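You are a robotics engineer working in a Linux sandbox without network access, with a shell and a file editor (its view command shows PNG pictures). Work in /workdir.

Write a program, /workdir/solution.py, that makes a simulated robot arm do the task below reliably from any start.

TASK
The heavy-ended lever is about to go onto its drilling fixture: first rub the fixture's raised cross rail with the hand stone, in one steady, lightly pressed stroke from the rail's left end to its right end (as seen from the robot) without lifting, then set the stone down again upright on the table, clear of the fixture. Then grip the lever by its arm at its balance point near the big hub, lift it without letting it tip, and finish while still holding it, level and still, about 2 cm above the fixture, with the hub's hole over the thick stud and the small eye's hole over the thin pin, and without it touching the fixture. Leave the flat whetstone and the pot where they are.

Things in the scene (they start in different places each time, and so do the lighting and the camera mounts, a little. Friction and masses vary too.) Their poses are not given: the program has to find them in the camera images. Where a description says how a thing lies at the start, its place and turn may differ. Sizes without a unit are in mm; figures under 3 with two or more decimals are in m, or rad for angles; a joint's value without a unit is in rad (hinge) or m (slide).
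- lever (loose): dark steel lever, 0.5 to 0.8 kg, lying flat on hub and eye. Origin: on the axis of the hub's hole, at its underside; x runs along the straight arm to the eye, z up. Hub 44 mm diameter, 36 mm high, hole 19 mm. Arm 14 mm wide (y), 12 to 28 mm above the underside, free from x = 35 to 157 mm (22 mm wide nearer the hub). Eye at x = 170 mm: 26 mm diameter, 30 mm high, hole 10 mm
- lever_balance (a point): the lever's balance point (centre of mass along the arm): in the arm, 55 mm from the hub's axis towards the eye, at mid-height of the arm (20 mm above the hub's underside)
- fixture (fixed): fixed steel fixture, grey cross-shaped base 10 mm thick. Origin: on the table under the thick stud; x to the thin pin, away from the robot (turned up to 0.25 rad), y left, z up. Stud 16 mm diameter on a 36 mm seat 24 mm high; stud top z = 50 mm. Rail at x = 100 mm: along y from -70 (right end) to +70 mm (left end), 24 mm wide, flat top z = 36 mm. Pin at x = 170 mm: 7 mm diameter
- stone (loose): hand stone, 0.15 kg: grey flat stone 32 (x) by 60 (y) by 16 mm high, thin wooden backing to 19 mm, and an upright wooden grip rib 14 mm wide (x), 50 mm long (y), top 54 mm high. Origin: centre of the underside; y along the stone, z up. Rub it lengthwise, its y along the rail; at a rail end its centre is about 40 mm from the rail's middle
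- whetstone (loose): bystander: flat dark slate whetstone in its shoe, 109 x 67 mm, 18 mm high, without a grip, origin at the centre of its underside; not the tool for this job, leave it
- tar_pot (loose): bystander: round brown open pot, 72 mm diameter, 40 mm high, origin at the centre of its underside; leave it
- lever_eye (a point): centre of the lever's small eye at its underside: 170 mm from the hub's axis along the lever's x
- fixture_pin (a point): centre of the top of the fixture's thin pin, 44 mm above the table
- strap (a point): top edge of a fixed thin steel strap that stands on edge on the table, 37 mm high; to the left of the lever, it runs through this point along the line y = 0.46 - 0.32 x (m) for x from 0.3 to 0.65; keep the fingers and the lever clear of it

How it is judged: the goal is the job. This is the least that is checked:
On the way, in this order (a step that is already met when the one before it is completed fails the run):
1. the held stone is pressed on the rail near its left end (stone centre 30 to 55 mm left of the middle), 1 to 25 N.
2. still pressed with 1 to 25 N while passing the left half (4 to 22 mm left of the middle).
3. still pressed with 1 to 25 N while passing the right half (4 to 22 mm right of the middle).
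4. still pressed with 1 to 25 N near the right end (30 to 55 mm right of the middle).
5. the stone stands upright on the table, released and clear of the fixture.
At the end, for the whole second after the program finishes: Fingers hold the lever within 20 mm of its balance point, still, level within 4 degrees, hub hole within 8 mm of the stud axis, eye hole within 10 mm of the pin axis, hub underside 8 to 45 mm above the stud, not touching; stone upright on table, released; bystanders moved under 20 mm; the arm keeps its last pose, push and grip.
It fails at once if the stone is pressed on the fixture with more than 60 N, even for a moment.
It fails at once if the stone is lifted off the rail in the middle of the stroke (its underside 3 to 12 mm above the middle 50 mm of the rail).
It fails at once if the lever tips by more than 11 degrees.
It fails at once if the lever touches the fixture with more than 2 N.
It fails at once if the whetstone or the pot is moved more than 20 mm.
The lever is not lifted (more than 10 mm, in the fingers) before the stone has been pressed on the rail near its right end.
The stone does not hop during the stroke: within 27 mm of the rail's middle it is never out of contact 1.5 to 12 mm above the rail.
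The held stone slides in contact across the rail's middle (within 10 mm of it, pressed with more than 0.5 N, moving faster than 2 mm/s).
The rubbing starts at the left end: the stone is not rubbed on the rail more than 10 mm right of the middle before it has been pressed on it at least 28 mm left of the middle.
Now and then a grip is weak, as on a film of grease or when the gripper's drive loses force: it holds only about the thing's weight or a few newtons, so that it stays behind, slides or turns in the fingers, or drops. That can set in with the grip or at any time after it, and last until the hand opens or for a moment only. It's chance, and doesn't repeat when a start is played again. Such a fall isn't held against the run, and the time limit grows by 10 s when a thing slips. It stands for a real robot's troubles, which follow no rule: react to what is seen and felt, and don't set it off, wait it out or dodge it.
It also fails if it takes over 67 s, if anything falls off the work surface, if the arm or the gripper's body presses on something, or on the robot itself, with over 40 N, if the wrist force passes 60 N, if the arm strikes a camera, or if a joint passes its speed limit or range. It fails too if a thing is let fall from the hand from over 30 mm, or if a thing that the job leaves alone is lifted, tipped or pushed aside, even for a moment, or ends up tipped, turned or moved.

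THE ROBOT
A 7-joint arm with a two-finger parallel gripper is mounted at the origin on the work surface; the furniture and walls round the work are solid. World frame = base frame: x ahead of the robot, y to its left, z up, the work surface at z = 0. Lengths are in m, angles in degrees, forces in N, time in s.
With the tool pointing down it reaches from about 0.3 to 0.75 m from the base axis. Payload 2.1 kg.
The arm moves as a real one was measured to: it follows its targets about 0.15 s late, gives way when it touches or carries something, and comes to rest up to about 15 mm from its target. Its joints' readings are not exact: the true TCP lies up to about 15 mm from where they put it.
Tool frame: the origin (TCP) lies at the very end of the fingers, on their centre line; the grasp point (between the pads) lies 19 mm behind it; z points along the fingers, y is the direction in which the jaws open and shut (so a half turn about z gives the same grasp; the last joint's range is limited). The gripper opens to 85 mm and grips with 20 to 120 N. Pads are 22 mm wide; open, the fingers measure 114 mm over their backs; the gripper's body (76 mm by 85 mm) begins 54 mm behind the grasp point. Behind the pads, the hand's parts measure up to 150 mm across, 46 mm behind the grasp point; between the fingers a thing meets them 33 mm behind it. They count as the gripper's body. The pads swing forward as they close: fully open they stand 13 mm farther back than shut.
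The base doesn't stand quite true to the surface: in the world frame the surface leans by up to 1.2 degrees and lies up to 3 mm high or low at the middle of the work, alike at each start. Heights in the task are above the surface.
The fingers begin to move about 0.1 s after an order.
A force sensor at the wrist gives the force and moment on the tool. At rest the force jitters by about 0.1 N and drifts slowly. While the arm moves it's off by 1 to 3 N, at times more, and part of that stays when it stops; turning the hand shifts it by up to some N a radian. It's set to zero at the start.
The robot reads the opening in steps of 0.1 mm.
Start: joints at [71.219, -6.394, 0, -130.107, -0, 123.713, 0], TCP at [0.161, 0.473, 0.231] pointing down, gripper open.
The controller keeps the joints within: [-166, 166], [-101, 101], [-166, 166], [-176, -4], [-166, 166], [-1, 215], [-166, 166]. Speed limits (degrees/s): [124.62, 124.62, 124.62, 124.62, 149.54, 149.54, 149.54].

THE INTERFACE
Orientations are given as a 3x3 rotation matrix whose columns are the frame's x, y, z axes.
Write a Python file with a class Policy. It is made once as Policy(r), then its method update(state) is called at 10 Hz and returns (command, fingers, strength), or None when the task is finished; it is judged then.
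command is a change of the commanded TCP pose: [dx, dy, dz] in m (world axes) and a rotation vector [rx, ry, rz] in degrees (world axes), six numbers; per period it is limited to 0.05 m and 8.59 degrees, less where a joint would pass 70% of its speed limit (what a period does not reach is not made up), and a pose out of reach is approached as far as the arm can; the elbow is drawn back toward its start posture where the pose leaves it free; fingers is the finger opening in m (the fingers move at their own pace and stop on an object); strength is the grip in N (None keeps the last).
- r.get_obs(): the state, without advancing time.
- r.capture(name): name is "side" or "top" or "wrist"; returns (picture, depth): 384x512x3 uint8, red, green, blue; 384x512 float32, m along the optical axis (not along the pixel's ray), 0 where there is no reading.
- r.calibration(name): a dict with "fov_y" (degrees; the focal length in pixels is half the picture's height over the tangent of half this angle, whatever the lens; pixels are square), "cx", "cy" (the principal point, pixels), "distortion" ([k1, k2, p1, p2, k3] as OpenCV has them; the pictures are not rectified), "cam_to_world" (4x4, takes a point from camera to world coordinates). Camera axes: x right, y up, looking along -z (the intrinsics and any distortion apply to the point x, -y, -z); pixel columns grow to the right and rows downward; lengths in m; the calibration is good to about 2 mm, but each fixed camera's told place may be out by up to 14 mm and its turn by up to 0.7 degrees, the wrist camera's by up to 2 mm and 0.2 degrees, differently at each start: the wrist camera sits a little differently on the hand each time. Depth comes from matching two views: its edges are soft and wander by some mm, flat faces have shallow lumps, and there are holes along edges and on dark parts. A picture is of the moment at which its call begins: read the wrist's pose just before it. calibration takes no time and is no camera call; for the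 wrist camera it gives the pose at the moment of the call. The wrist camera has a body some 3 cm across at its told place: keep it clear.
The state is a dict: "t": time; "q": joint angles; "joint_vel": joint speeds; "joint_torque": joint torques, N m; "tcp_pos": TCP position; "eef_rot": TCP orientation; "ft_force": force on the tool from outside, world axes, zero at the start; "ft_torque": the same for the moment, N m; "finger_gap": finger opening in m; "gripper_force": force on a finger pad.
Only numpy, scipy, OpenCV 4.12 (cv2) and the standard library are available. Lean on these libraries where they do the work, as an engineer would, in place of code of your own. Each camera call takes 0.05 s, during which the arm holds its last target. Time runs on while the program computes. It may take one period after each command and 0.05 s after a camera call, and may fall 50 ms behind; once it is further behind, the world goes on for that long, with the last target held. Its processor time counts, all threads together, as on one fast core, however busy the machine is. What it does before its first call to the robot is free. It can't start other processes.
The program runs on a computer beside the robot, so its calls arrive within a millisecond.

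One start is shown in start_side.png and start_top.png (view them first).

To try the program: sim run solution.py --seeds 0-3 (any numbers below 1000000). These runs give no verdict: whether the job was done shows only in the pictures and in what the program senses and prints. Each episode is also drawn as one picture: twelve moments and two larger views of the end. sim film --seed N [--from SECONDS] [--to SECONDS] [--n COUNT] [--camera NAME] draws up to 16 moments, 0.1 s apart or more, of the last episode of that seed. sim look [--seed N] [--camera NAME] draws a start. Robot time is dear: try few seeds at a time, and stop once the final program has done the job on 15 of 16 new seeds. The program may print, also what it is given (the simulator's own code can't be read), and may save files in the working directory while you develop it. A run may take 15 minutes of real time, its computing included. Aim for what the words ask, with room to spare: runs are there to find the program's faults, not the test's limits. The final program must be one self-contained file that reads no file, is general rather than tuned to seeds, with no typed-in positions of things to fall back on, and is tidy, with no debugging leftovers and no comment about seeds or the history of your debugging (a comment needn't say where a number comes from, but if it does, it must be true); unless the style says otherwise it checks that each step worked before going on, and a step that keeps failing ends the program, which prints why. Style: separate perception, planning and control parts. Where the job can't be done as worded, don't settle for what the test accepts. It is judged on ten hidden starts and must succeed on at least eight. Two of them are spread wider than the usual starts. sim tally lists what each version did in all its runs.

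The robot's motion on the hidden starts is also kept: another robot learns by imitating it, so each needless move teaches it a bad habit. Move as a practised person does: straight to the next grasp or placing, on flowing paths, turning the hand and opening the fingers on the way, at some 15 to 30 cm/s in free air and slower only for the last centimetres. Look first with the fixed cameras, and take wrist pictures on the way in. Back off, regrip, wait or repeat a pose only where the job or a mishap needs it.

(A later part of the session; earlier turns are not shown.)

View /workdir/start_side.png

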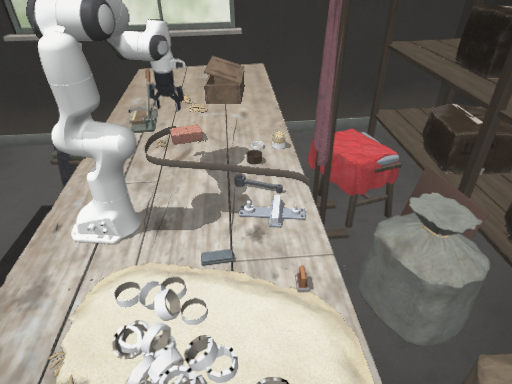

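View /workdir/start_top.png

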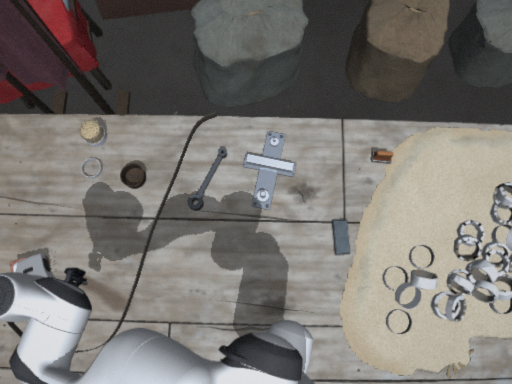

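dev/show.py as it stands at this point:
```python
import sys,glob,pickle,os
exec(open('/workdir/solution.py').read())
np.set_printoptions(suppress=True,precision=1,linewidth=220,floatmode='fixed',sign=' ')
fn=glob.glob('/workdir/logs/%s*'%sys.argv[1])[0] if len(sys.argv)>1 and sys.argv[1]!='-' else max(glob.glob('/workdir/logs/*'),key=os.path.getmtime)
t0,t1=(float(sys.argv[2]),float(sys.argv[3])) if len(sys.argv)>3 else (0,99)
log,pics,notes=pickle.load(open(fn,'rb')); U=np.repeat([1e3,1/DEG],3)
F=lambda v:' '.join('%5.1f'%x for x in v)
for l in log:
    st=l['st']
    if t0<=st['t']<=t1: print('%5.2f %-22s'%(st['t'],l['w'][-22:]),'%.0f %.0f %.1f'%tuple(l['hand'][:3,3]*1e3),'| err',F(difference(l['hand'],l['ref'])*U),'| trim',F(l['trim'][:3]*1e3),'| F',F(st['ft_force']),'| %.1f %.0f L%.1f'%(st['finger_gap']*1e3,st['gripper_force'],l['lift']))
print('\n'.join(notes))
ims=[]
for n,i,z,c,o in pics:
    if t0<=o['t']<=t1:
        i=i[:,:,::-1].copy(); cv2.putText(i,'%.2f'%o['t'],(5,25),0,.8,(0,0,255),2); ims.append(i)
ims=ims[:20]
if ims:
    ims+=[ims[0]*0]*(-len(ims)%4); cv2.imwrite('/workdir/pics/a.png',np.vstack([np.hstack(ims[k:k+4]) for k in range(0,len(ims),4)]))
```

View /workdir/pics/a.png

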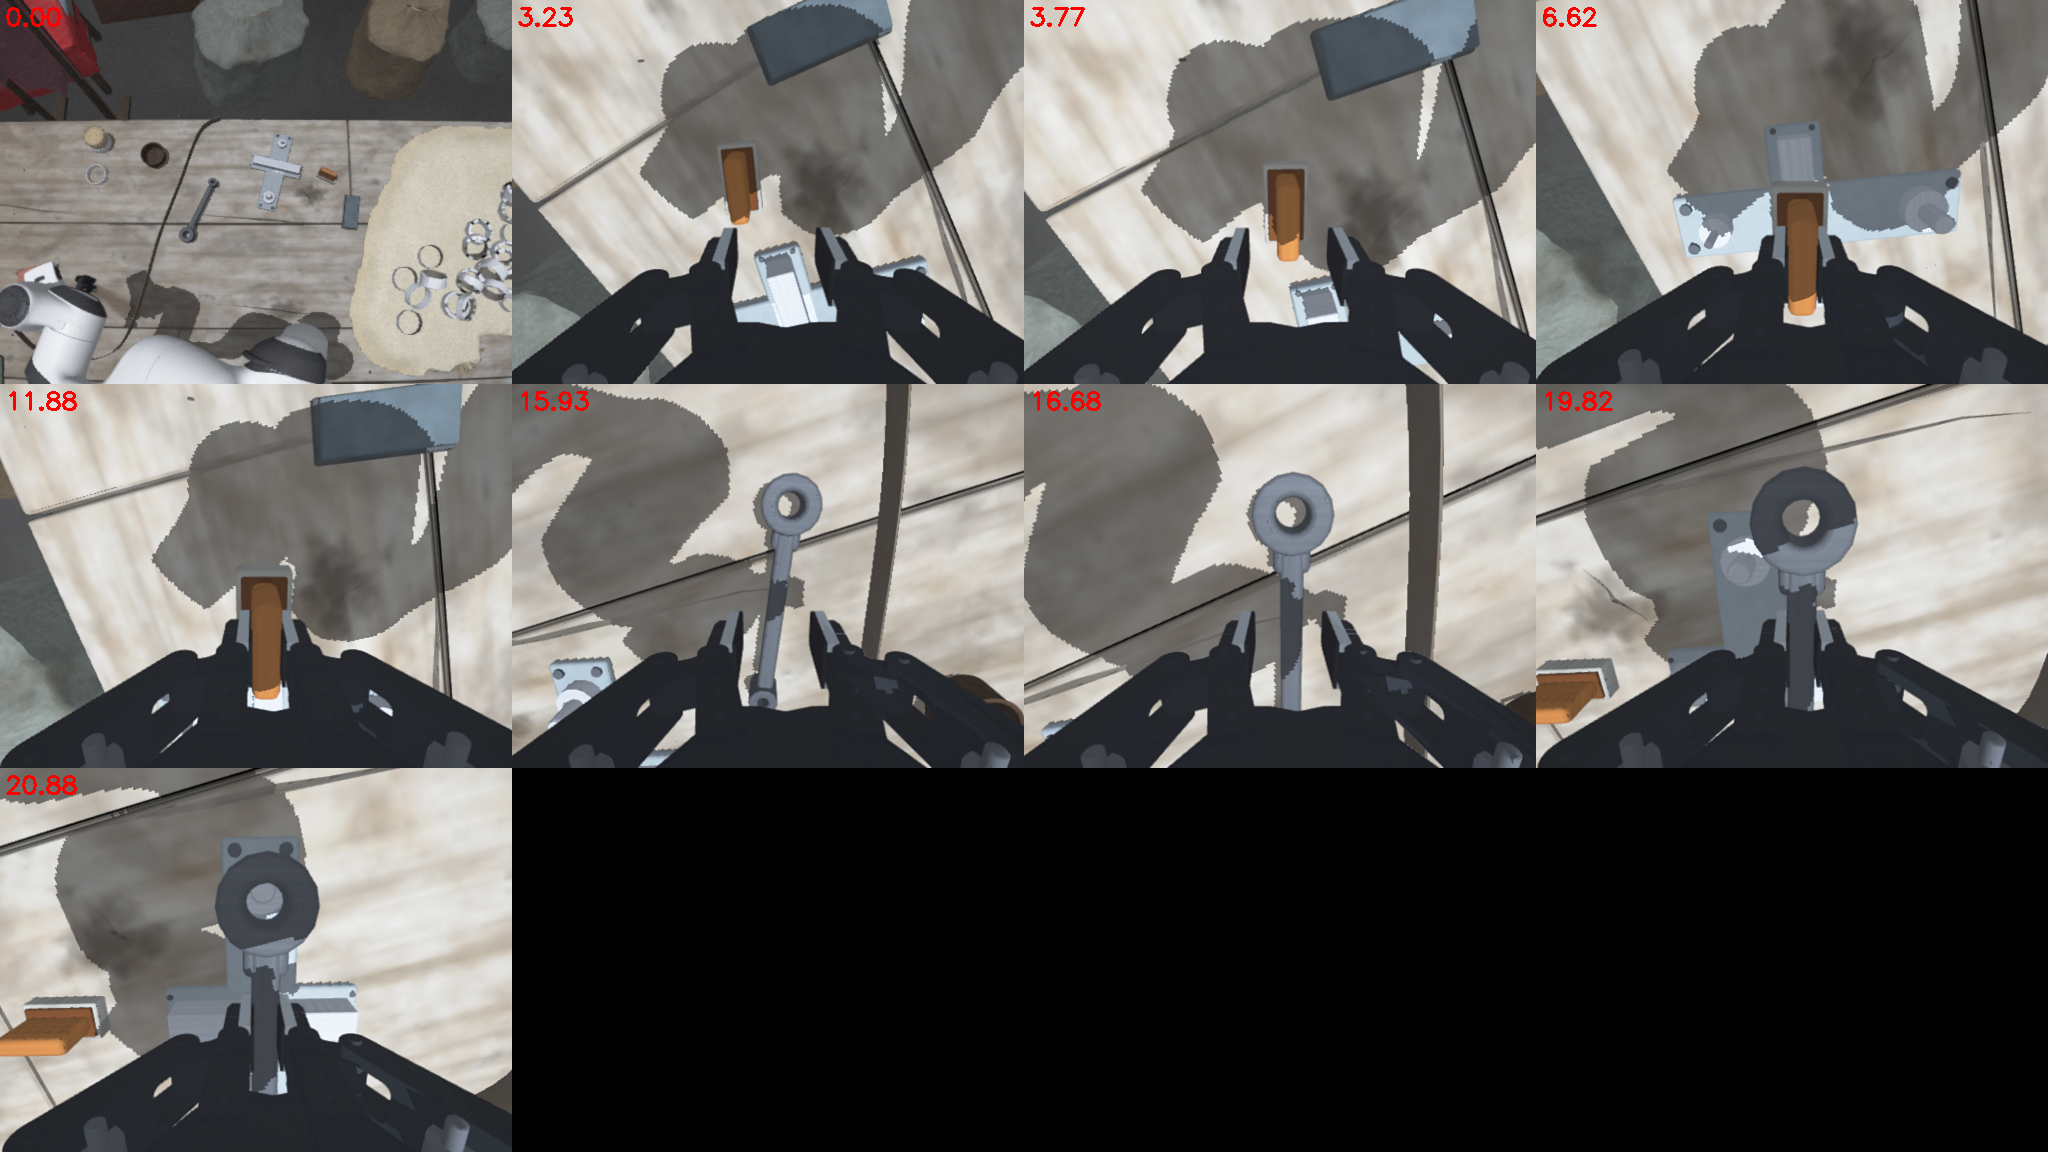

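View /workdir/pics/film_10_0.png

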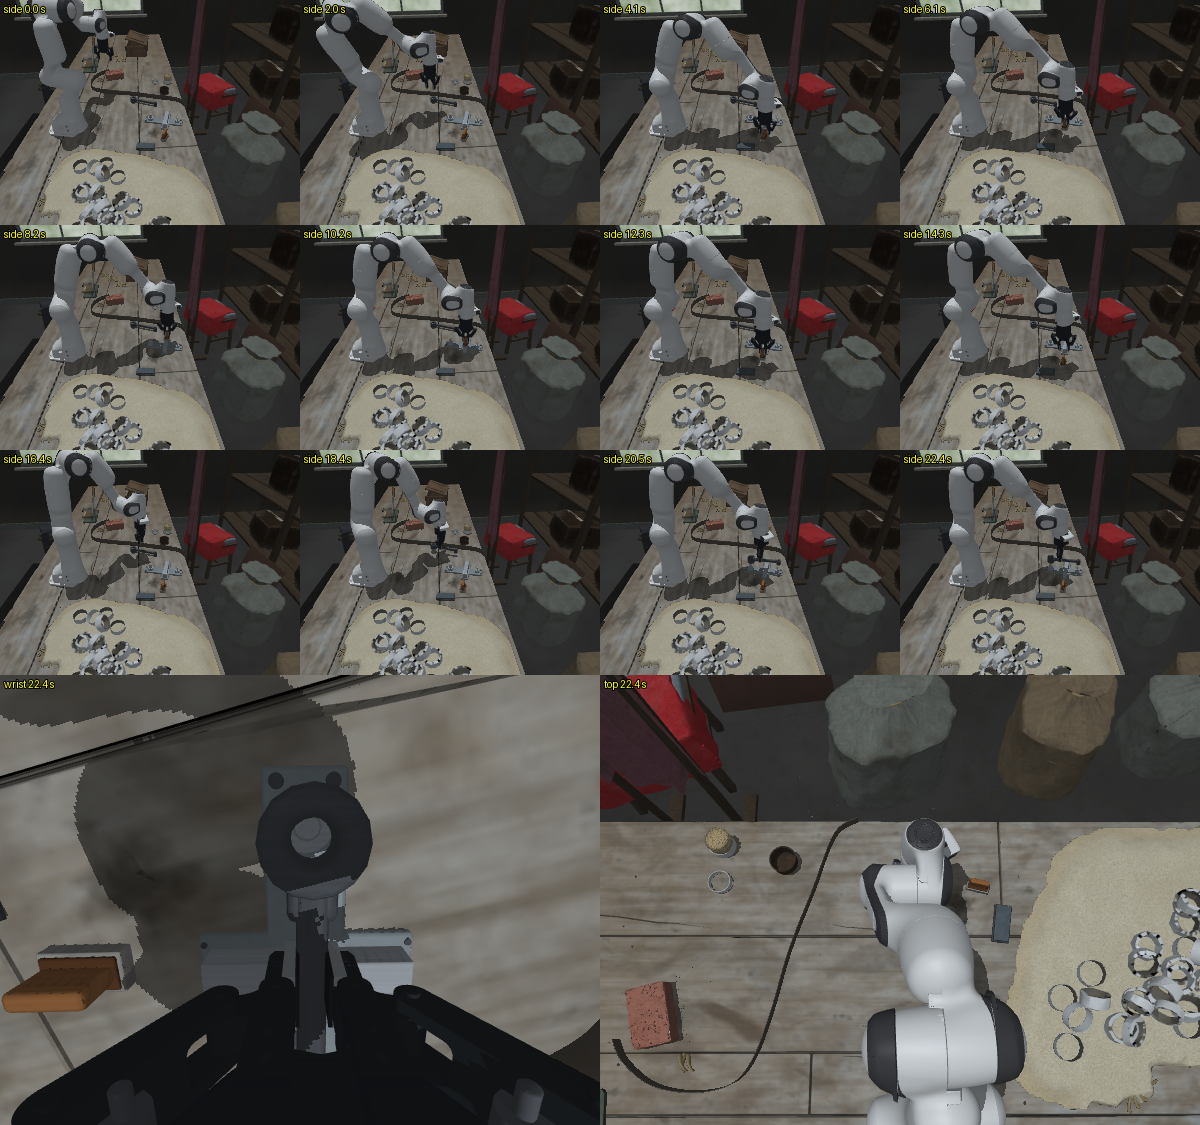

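```bash
cd /workdir; cat > dev/reg.py <<'E'
import sys,glob,pickle,os
exec(open('/workdir/solution.py').read())
from scipy.interpolate import CubicSpline
np.set_printoptions(suppress=True,precision=4,linewidth=200)
X=[];Y=[]
for fn in sorted(glob.glob('logs/*'),key=os.path.getmtime)[-int(sys.argv[1]):]:
    log=pickle.load(open(fn,'rb'))[0]
    t=np.array([l['st']['t'] for l in log]); r=np.array([to_coordinates(l['ref']) for l in log]); h=np.array([to_coordinates(l['hand']) for l in log])
    dt=np.diff(t); ok=np.array([k>3 and k<len(t)-2 and abs(dt[k-3:k+2]-.1).max()<.01 and not log[k]['w'].endswith('stroke') for k in range(len(t))])
    for k in np.nonzero(ok)[0]:
        X.append([(r[k+1]-r[k-1])/.2,(r[k+1]-2*r[k]+r[k-1])/.01,(r[k]-2*r[k-1]+r[k-2])/.01]); Y.append(h[k]-r[k])
X=np.array(X);Y=np.array(Y)
for a in (0,1,2,5):
    A=np.c_[X[:,:,a],np.ones(len(X))]; c=np.linalg.lstsq(A,Y[:,a],rcond=None)[0]; print(a,c,Y[:,a].std(),(Y[:,a]-A@c).std())
E
python3 dev/reg.py 1; python3 dev/show.py - 10.5 11.8 | head -14;  python3 - <<'E'
import pickle,glob,numpy as np
np.set_printoptions(suppress=True,precision=3,linewidth=200)
log=pickle.load(open(glob.glob('/workdir/logs/*')[0],'rb'))[0]
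for l in log:
    st=l['st']
    if st['t']>17.3: print('%.2f'%st['t'],st['eef_rot'].T@st['ft_torque'],st['eef_rot'].T@st['ft_force'],st['gripper_force'])
E
```

```text
0 [-0.0155 -0.0008  0.0009  0.0008] 0.0024510636381243254 0.0022502593300552545
1 [-0.0002  0.0022 -0.0068  0.0001] 0.0018693017407650418 0.0014324221143721268
2 [-0.012   0.0041 -0.0103  0.0004] 0.0028111671579013485 0.0017485495005802529
5 [-0.0696  0.0009  0.0069 -0.0009] 0.022710843789496577 0.0033332941924187876
10.57 stroke                 558 -37 70.5 | err  -0.9  -0.2  -1.6   0.0   0.1   0.1 | trim   0.6  -2.2   2.1 | F  -0.9   1.5   6.5 | 12.8 79 L-7.6
10.68 stroke                 558 -38 70.5 | err  -0.8  -0.3  -1.6   0.0   0.1   0.0 | trim   0.8  -2.2   2.1 | F  -1.0   1.7   7.1 | 12.8 80 L-7.4
10.78 t_stone_down/run_until 558 -38 70.5 | err  -0.9  -0.3  -1.6   0.0   0.1   0.0 | trim   1.0  -2.1   2.4 | F  -1.0   1.7   7.0 | 12.8 80 L1.5
10.88 t_stone_down/run_until 558 -38 70.5 | err  -0.8  -0.3  -1.6   0.0   0.1   0.0 | trim   1.1  -2.1   2.6 | F  -1.3   1.7   6.4 | 12.8 80 L1.5
10.97 t_stone_down/run_until 558 -38 71.2 | err  -0.4  -0.4  -1.2   0.0   0.0   0.0 | trim   1.1  -2.0   2.7 | F  -0.6  -0.1  -2.0 | 12.8 78 L1.5
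11.07 t_stone_down/run_until 560 -38 74.6 | err   1.3  -0.5  -2.0  -0.0  -0.3   0.0 | trim   1.0  -2.0   2.8 | F  -0.8   0.2  -2.7 | 12.8 78 L1.5
11.18 t_stone_down/run_until 562 -38 81.6 | err   3.3  -0.6  -3.2  -0.0  -0.6   0.0 | trim   0.6  -2.0   3.2 | F  -1.5   0.4  -2.3 | 12.8 78 L1.5
11.28 t_stone_down/run_until 563 -38 90.3 | err   4.1  -0.7  -1.5  -0.0  -0.7  -0.0 | trim   0.2  -1.9   3.3 | F  -0.8   0.1  -0.6 | 12.8 78 L1.5
11.38 t_stone_down/run_until 562 -38 96.7 | err   3.5  -0.6   2.6  -0.0  -0.7  -0.1 | trim   0.0  -1.9   3.2 | F  -0.7   0.2  -0.8 | 12.8 78 L1.5
11.47 t_stone_down/run_until 560 -42 98.6 | err   2.8   0.6   4.2  -0.0  -0.5  -0.1 | trim  -0.0  -1.9   3.2 | F  -0.1   1.6  -2.0 | 12.8 78 L1.5
11.57 t_stone_down/run_until 556 -54 97.3 | err   1.7   1.2   2.2  -0.1  -0.2  -0.1 | trim  -0.0  -1.9   3.1 | F  -0.5   1.8  -1.4 | 12.8 78 L1.5
11.68 t_stone_down/run_until 551 -73 96.3 | err   1.2   0.6   0.2  -0.1   0.1  -0.2 | trim  -0.0  -1.9   3.1 | F  -0.7   0.2  -1.0 | 12.8 78 L1.5
11.78 t_stone_down/run_until 546 -97 97.0 | err   1.1  -2.2  -0.3   0.0   0.1  -0.3 | trim  -0.1  -1.9   3.1 | F  -0.7  -0.8  -1.0 | 12.8 78 L1.5
0.00 fit fixture [474.9, 33.4, 5.1, -0.3, -0.8, -14.4] share 0.99 moved [1.2, -0.4, -0.0, -0.0, 0.0, 0.6]
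17.32 [-0.148  0.047  0.079] [6.745 5.035 0.594] 0.0
17.43 [-0.158  0.077  0.079] [7.1   5.178 0.39 ] 0.0
17.52 [-0.177  0.068  0.081] [7.105 4.881 0.316] 0.0
17.62 [-0.181  0.046  0.074] [7.019 5.101 0.212] 0.0
17.73 [-0.095  0.183  0.066] [7.312 4.649 2.707] 108.9558756351471
17.82 [-0.595 -0.183  0.042] [ 6.811  6.721 -6.042] 110.54004192352295
17.93 [-0.428  0.041  0.028] [ 7.179  5.753 -2.422] 110.1056957244873
18.02 [-0.291  0.119  0.068] [7.204 5.408 2.741] 109.32476878166199
18.12 [-0.17   0.07   0.071] [6.907 5.145 6.085] 109.12724375724792
18.23 [-0.201  0.053  0.082] [6.822 6.176 6.586] 109.08890962600708
18.32 [-0.179  0.07   0.068] [7.325 4.784 5.534] 109.09044027328491
18.43 [-0.143  0.083  0.078] [6.323 4.935 4.954] 109.09584760665894
18.52 [-0.137  0.087  0.073] [6.983 5.31  5.096] 109.10082936286926
18.62 [-0.104  0.055  0.078] [6.    3.99  5.115] 109.09956693649292
18.73 [-0.013 -0.063  0.08 ] [6.124 3.959 4.03 ] 109.09895896911621
18.82 [-0.031 -0.141  0.078] [5.107 2.998 4.093] 109.09354090690613
18.93 [-0.055 -0.088  0.076] [6.354 4.229 4.692] 109.08375978469849
19.02 [-0.114 -0.039  0.088] [5.798 5.383 5.641] 109.08024787902832
19.12 [-0.142  0.096  0.082] [6.489 6.336 4.629] 109.05726671218872
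19.23 [-0.203  0.075  0.083] [5.671 5.506 4.533] 109.03926730155945
19.32 [-0.176  0.044  0.071] [6.784 5.781 5.951] 109.04085874557495
19.43 [-0.107  0.081  0.073] [6.444 4.592 5.785] 109.0464735031128
19.52 [-0.113  0.048  0.077] [6.505 5.56  5.235] 109.02577757835388
19.62 [-0.136  0.04   0.065] [6.056 4.258 5.408] 109.0078067779541
19.73 [-0.141  0.025  0.069] [5.332 5.218 5.337] 109.00060057640076
19.82 [-0.139  0.023  0.069] [5.675 5.617 5.751] 109.0009081363678
19.98 [-0.334  0.144  0.076] [7.075 7.017 5.412] 108.99969220161438
20.07 [-0.107 -0.007  0.06 ] [6.215 4.777 6.25 ] 109.0011978149414
20.18 [-0.285  0.085  0.057] [6.659 6.681 4.285] 97.25764274597168
20.27 [-0.323  0.133  0.059] [7.072 6.623 5.402] 113.00499200820923
20.38 [-0.211  0.087  0.082] [6.7   5.648 5.277] 113.00411939620972
20.48 [-0.16   0.025  0.072] [5.889 5.228 4.914] 113.00644040107727
20.57 [-0.131  0.054  0.075] [6.365 4.968 5.295] 113.00392627716064
20.68 [-0.104  0.012  0.071] [6.135 4.73  5.469] 113.00439119338989
20.77 [-0.149  0.003  0.076] [5.729 5.255 5.138] 113.00448417663574
20.88 [-0.186  0.011  0.069] [6.139 5.444 5.094] 113.00384759902954
21.02 [-0.217  0.065  0.079] [6.089 5.287 5.108] 113.00541043281555
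21.12 [-0.213  0.04   0.073] [6.161 5.241 5.132] 113.00381898880005
```

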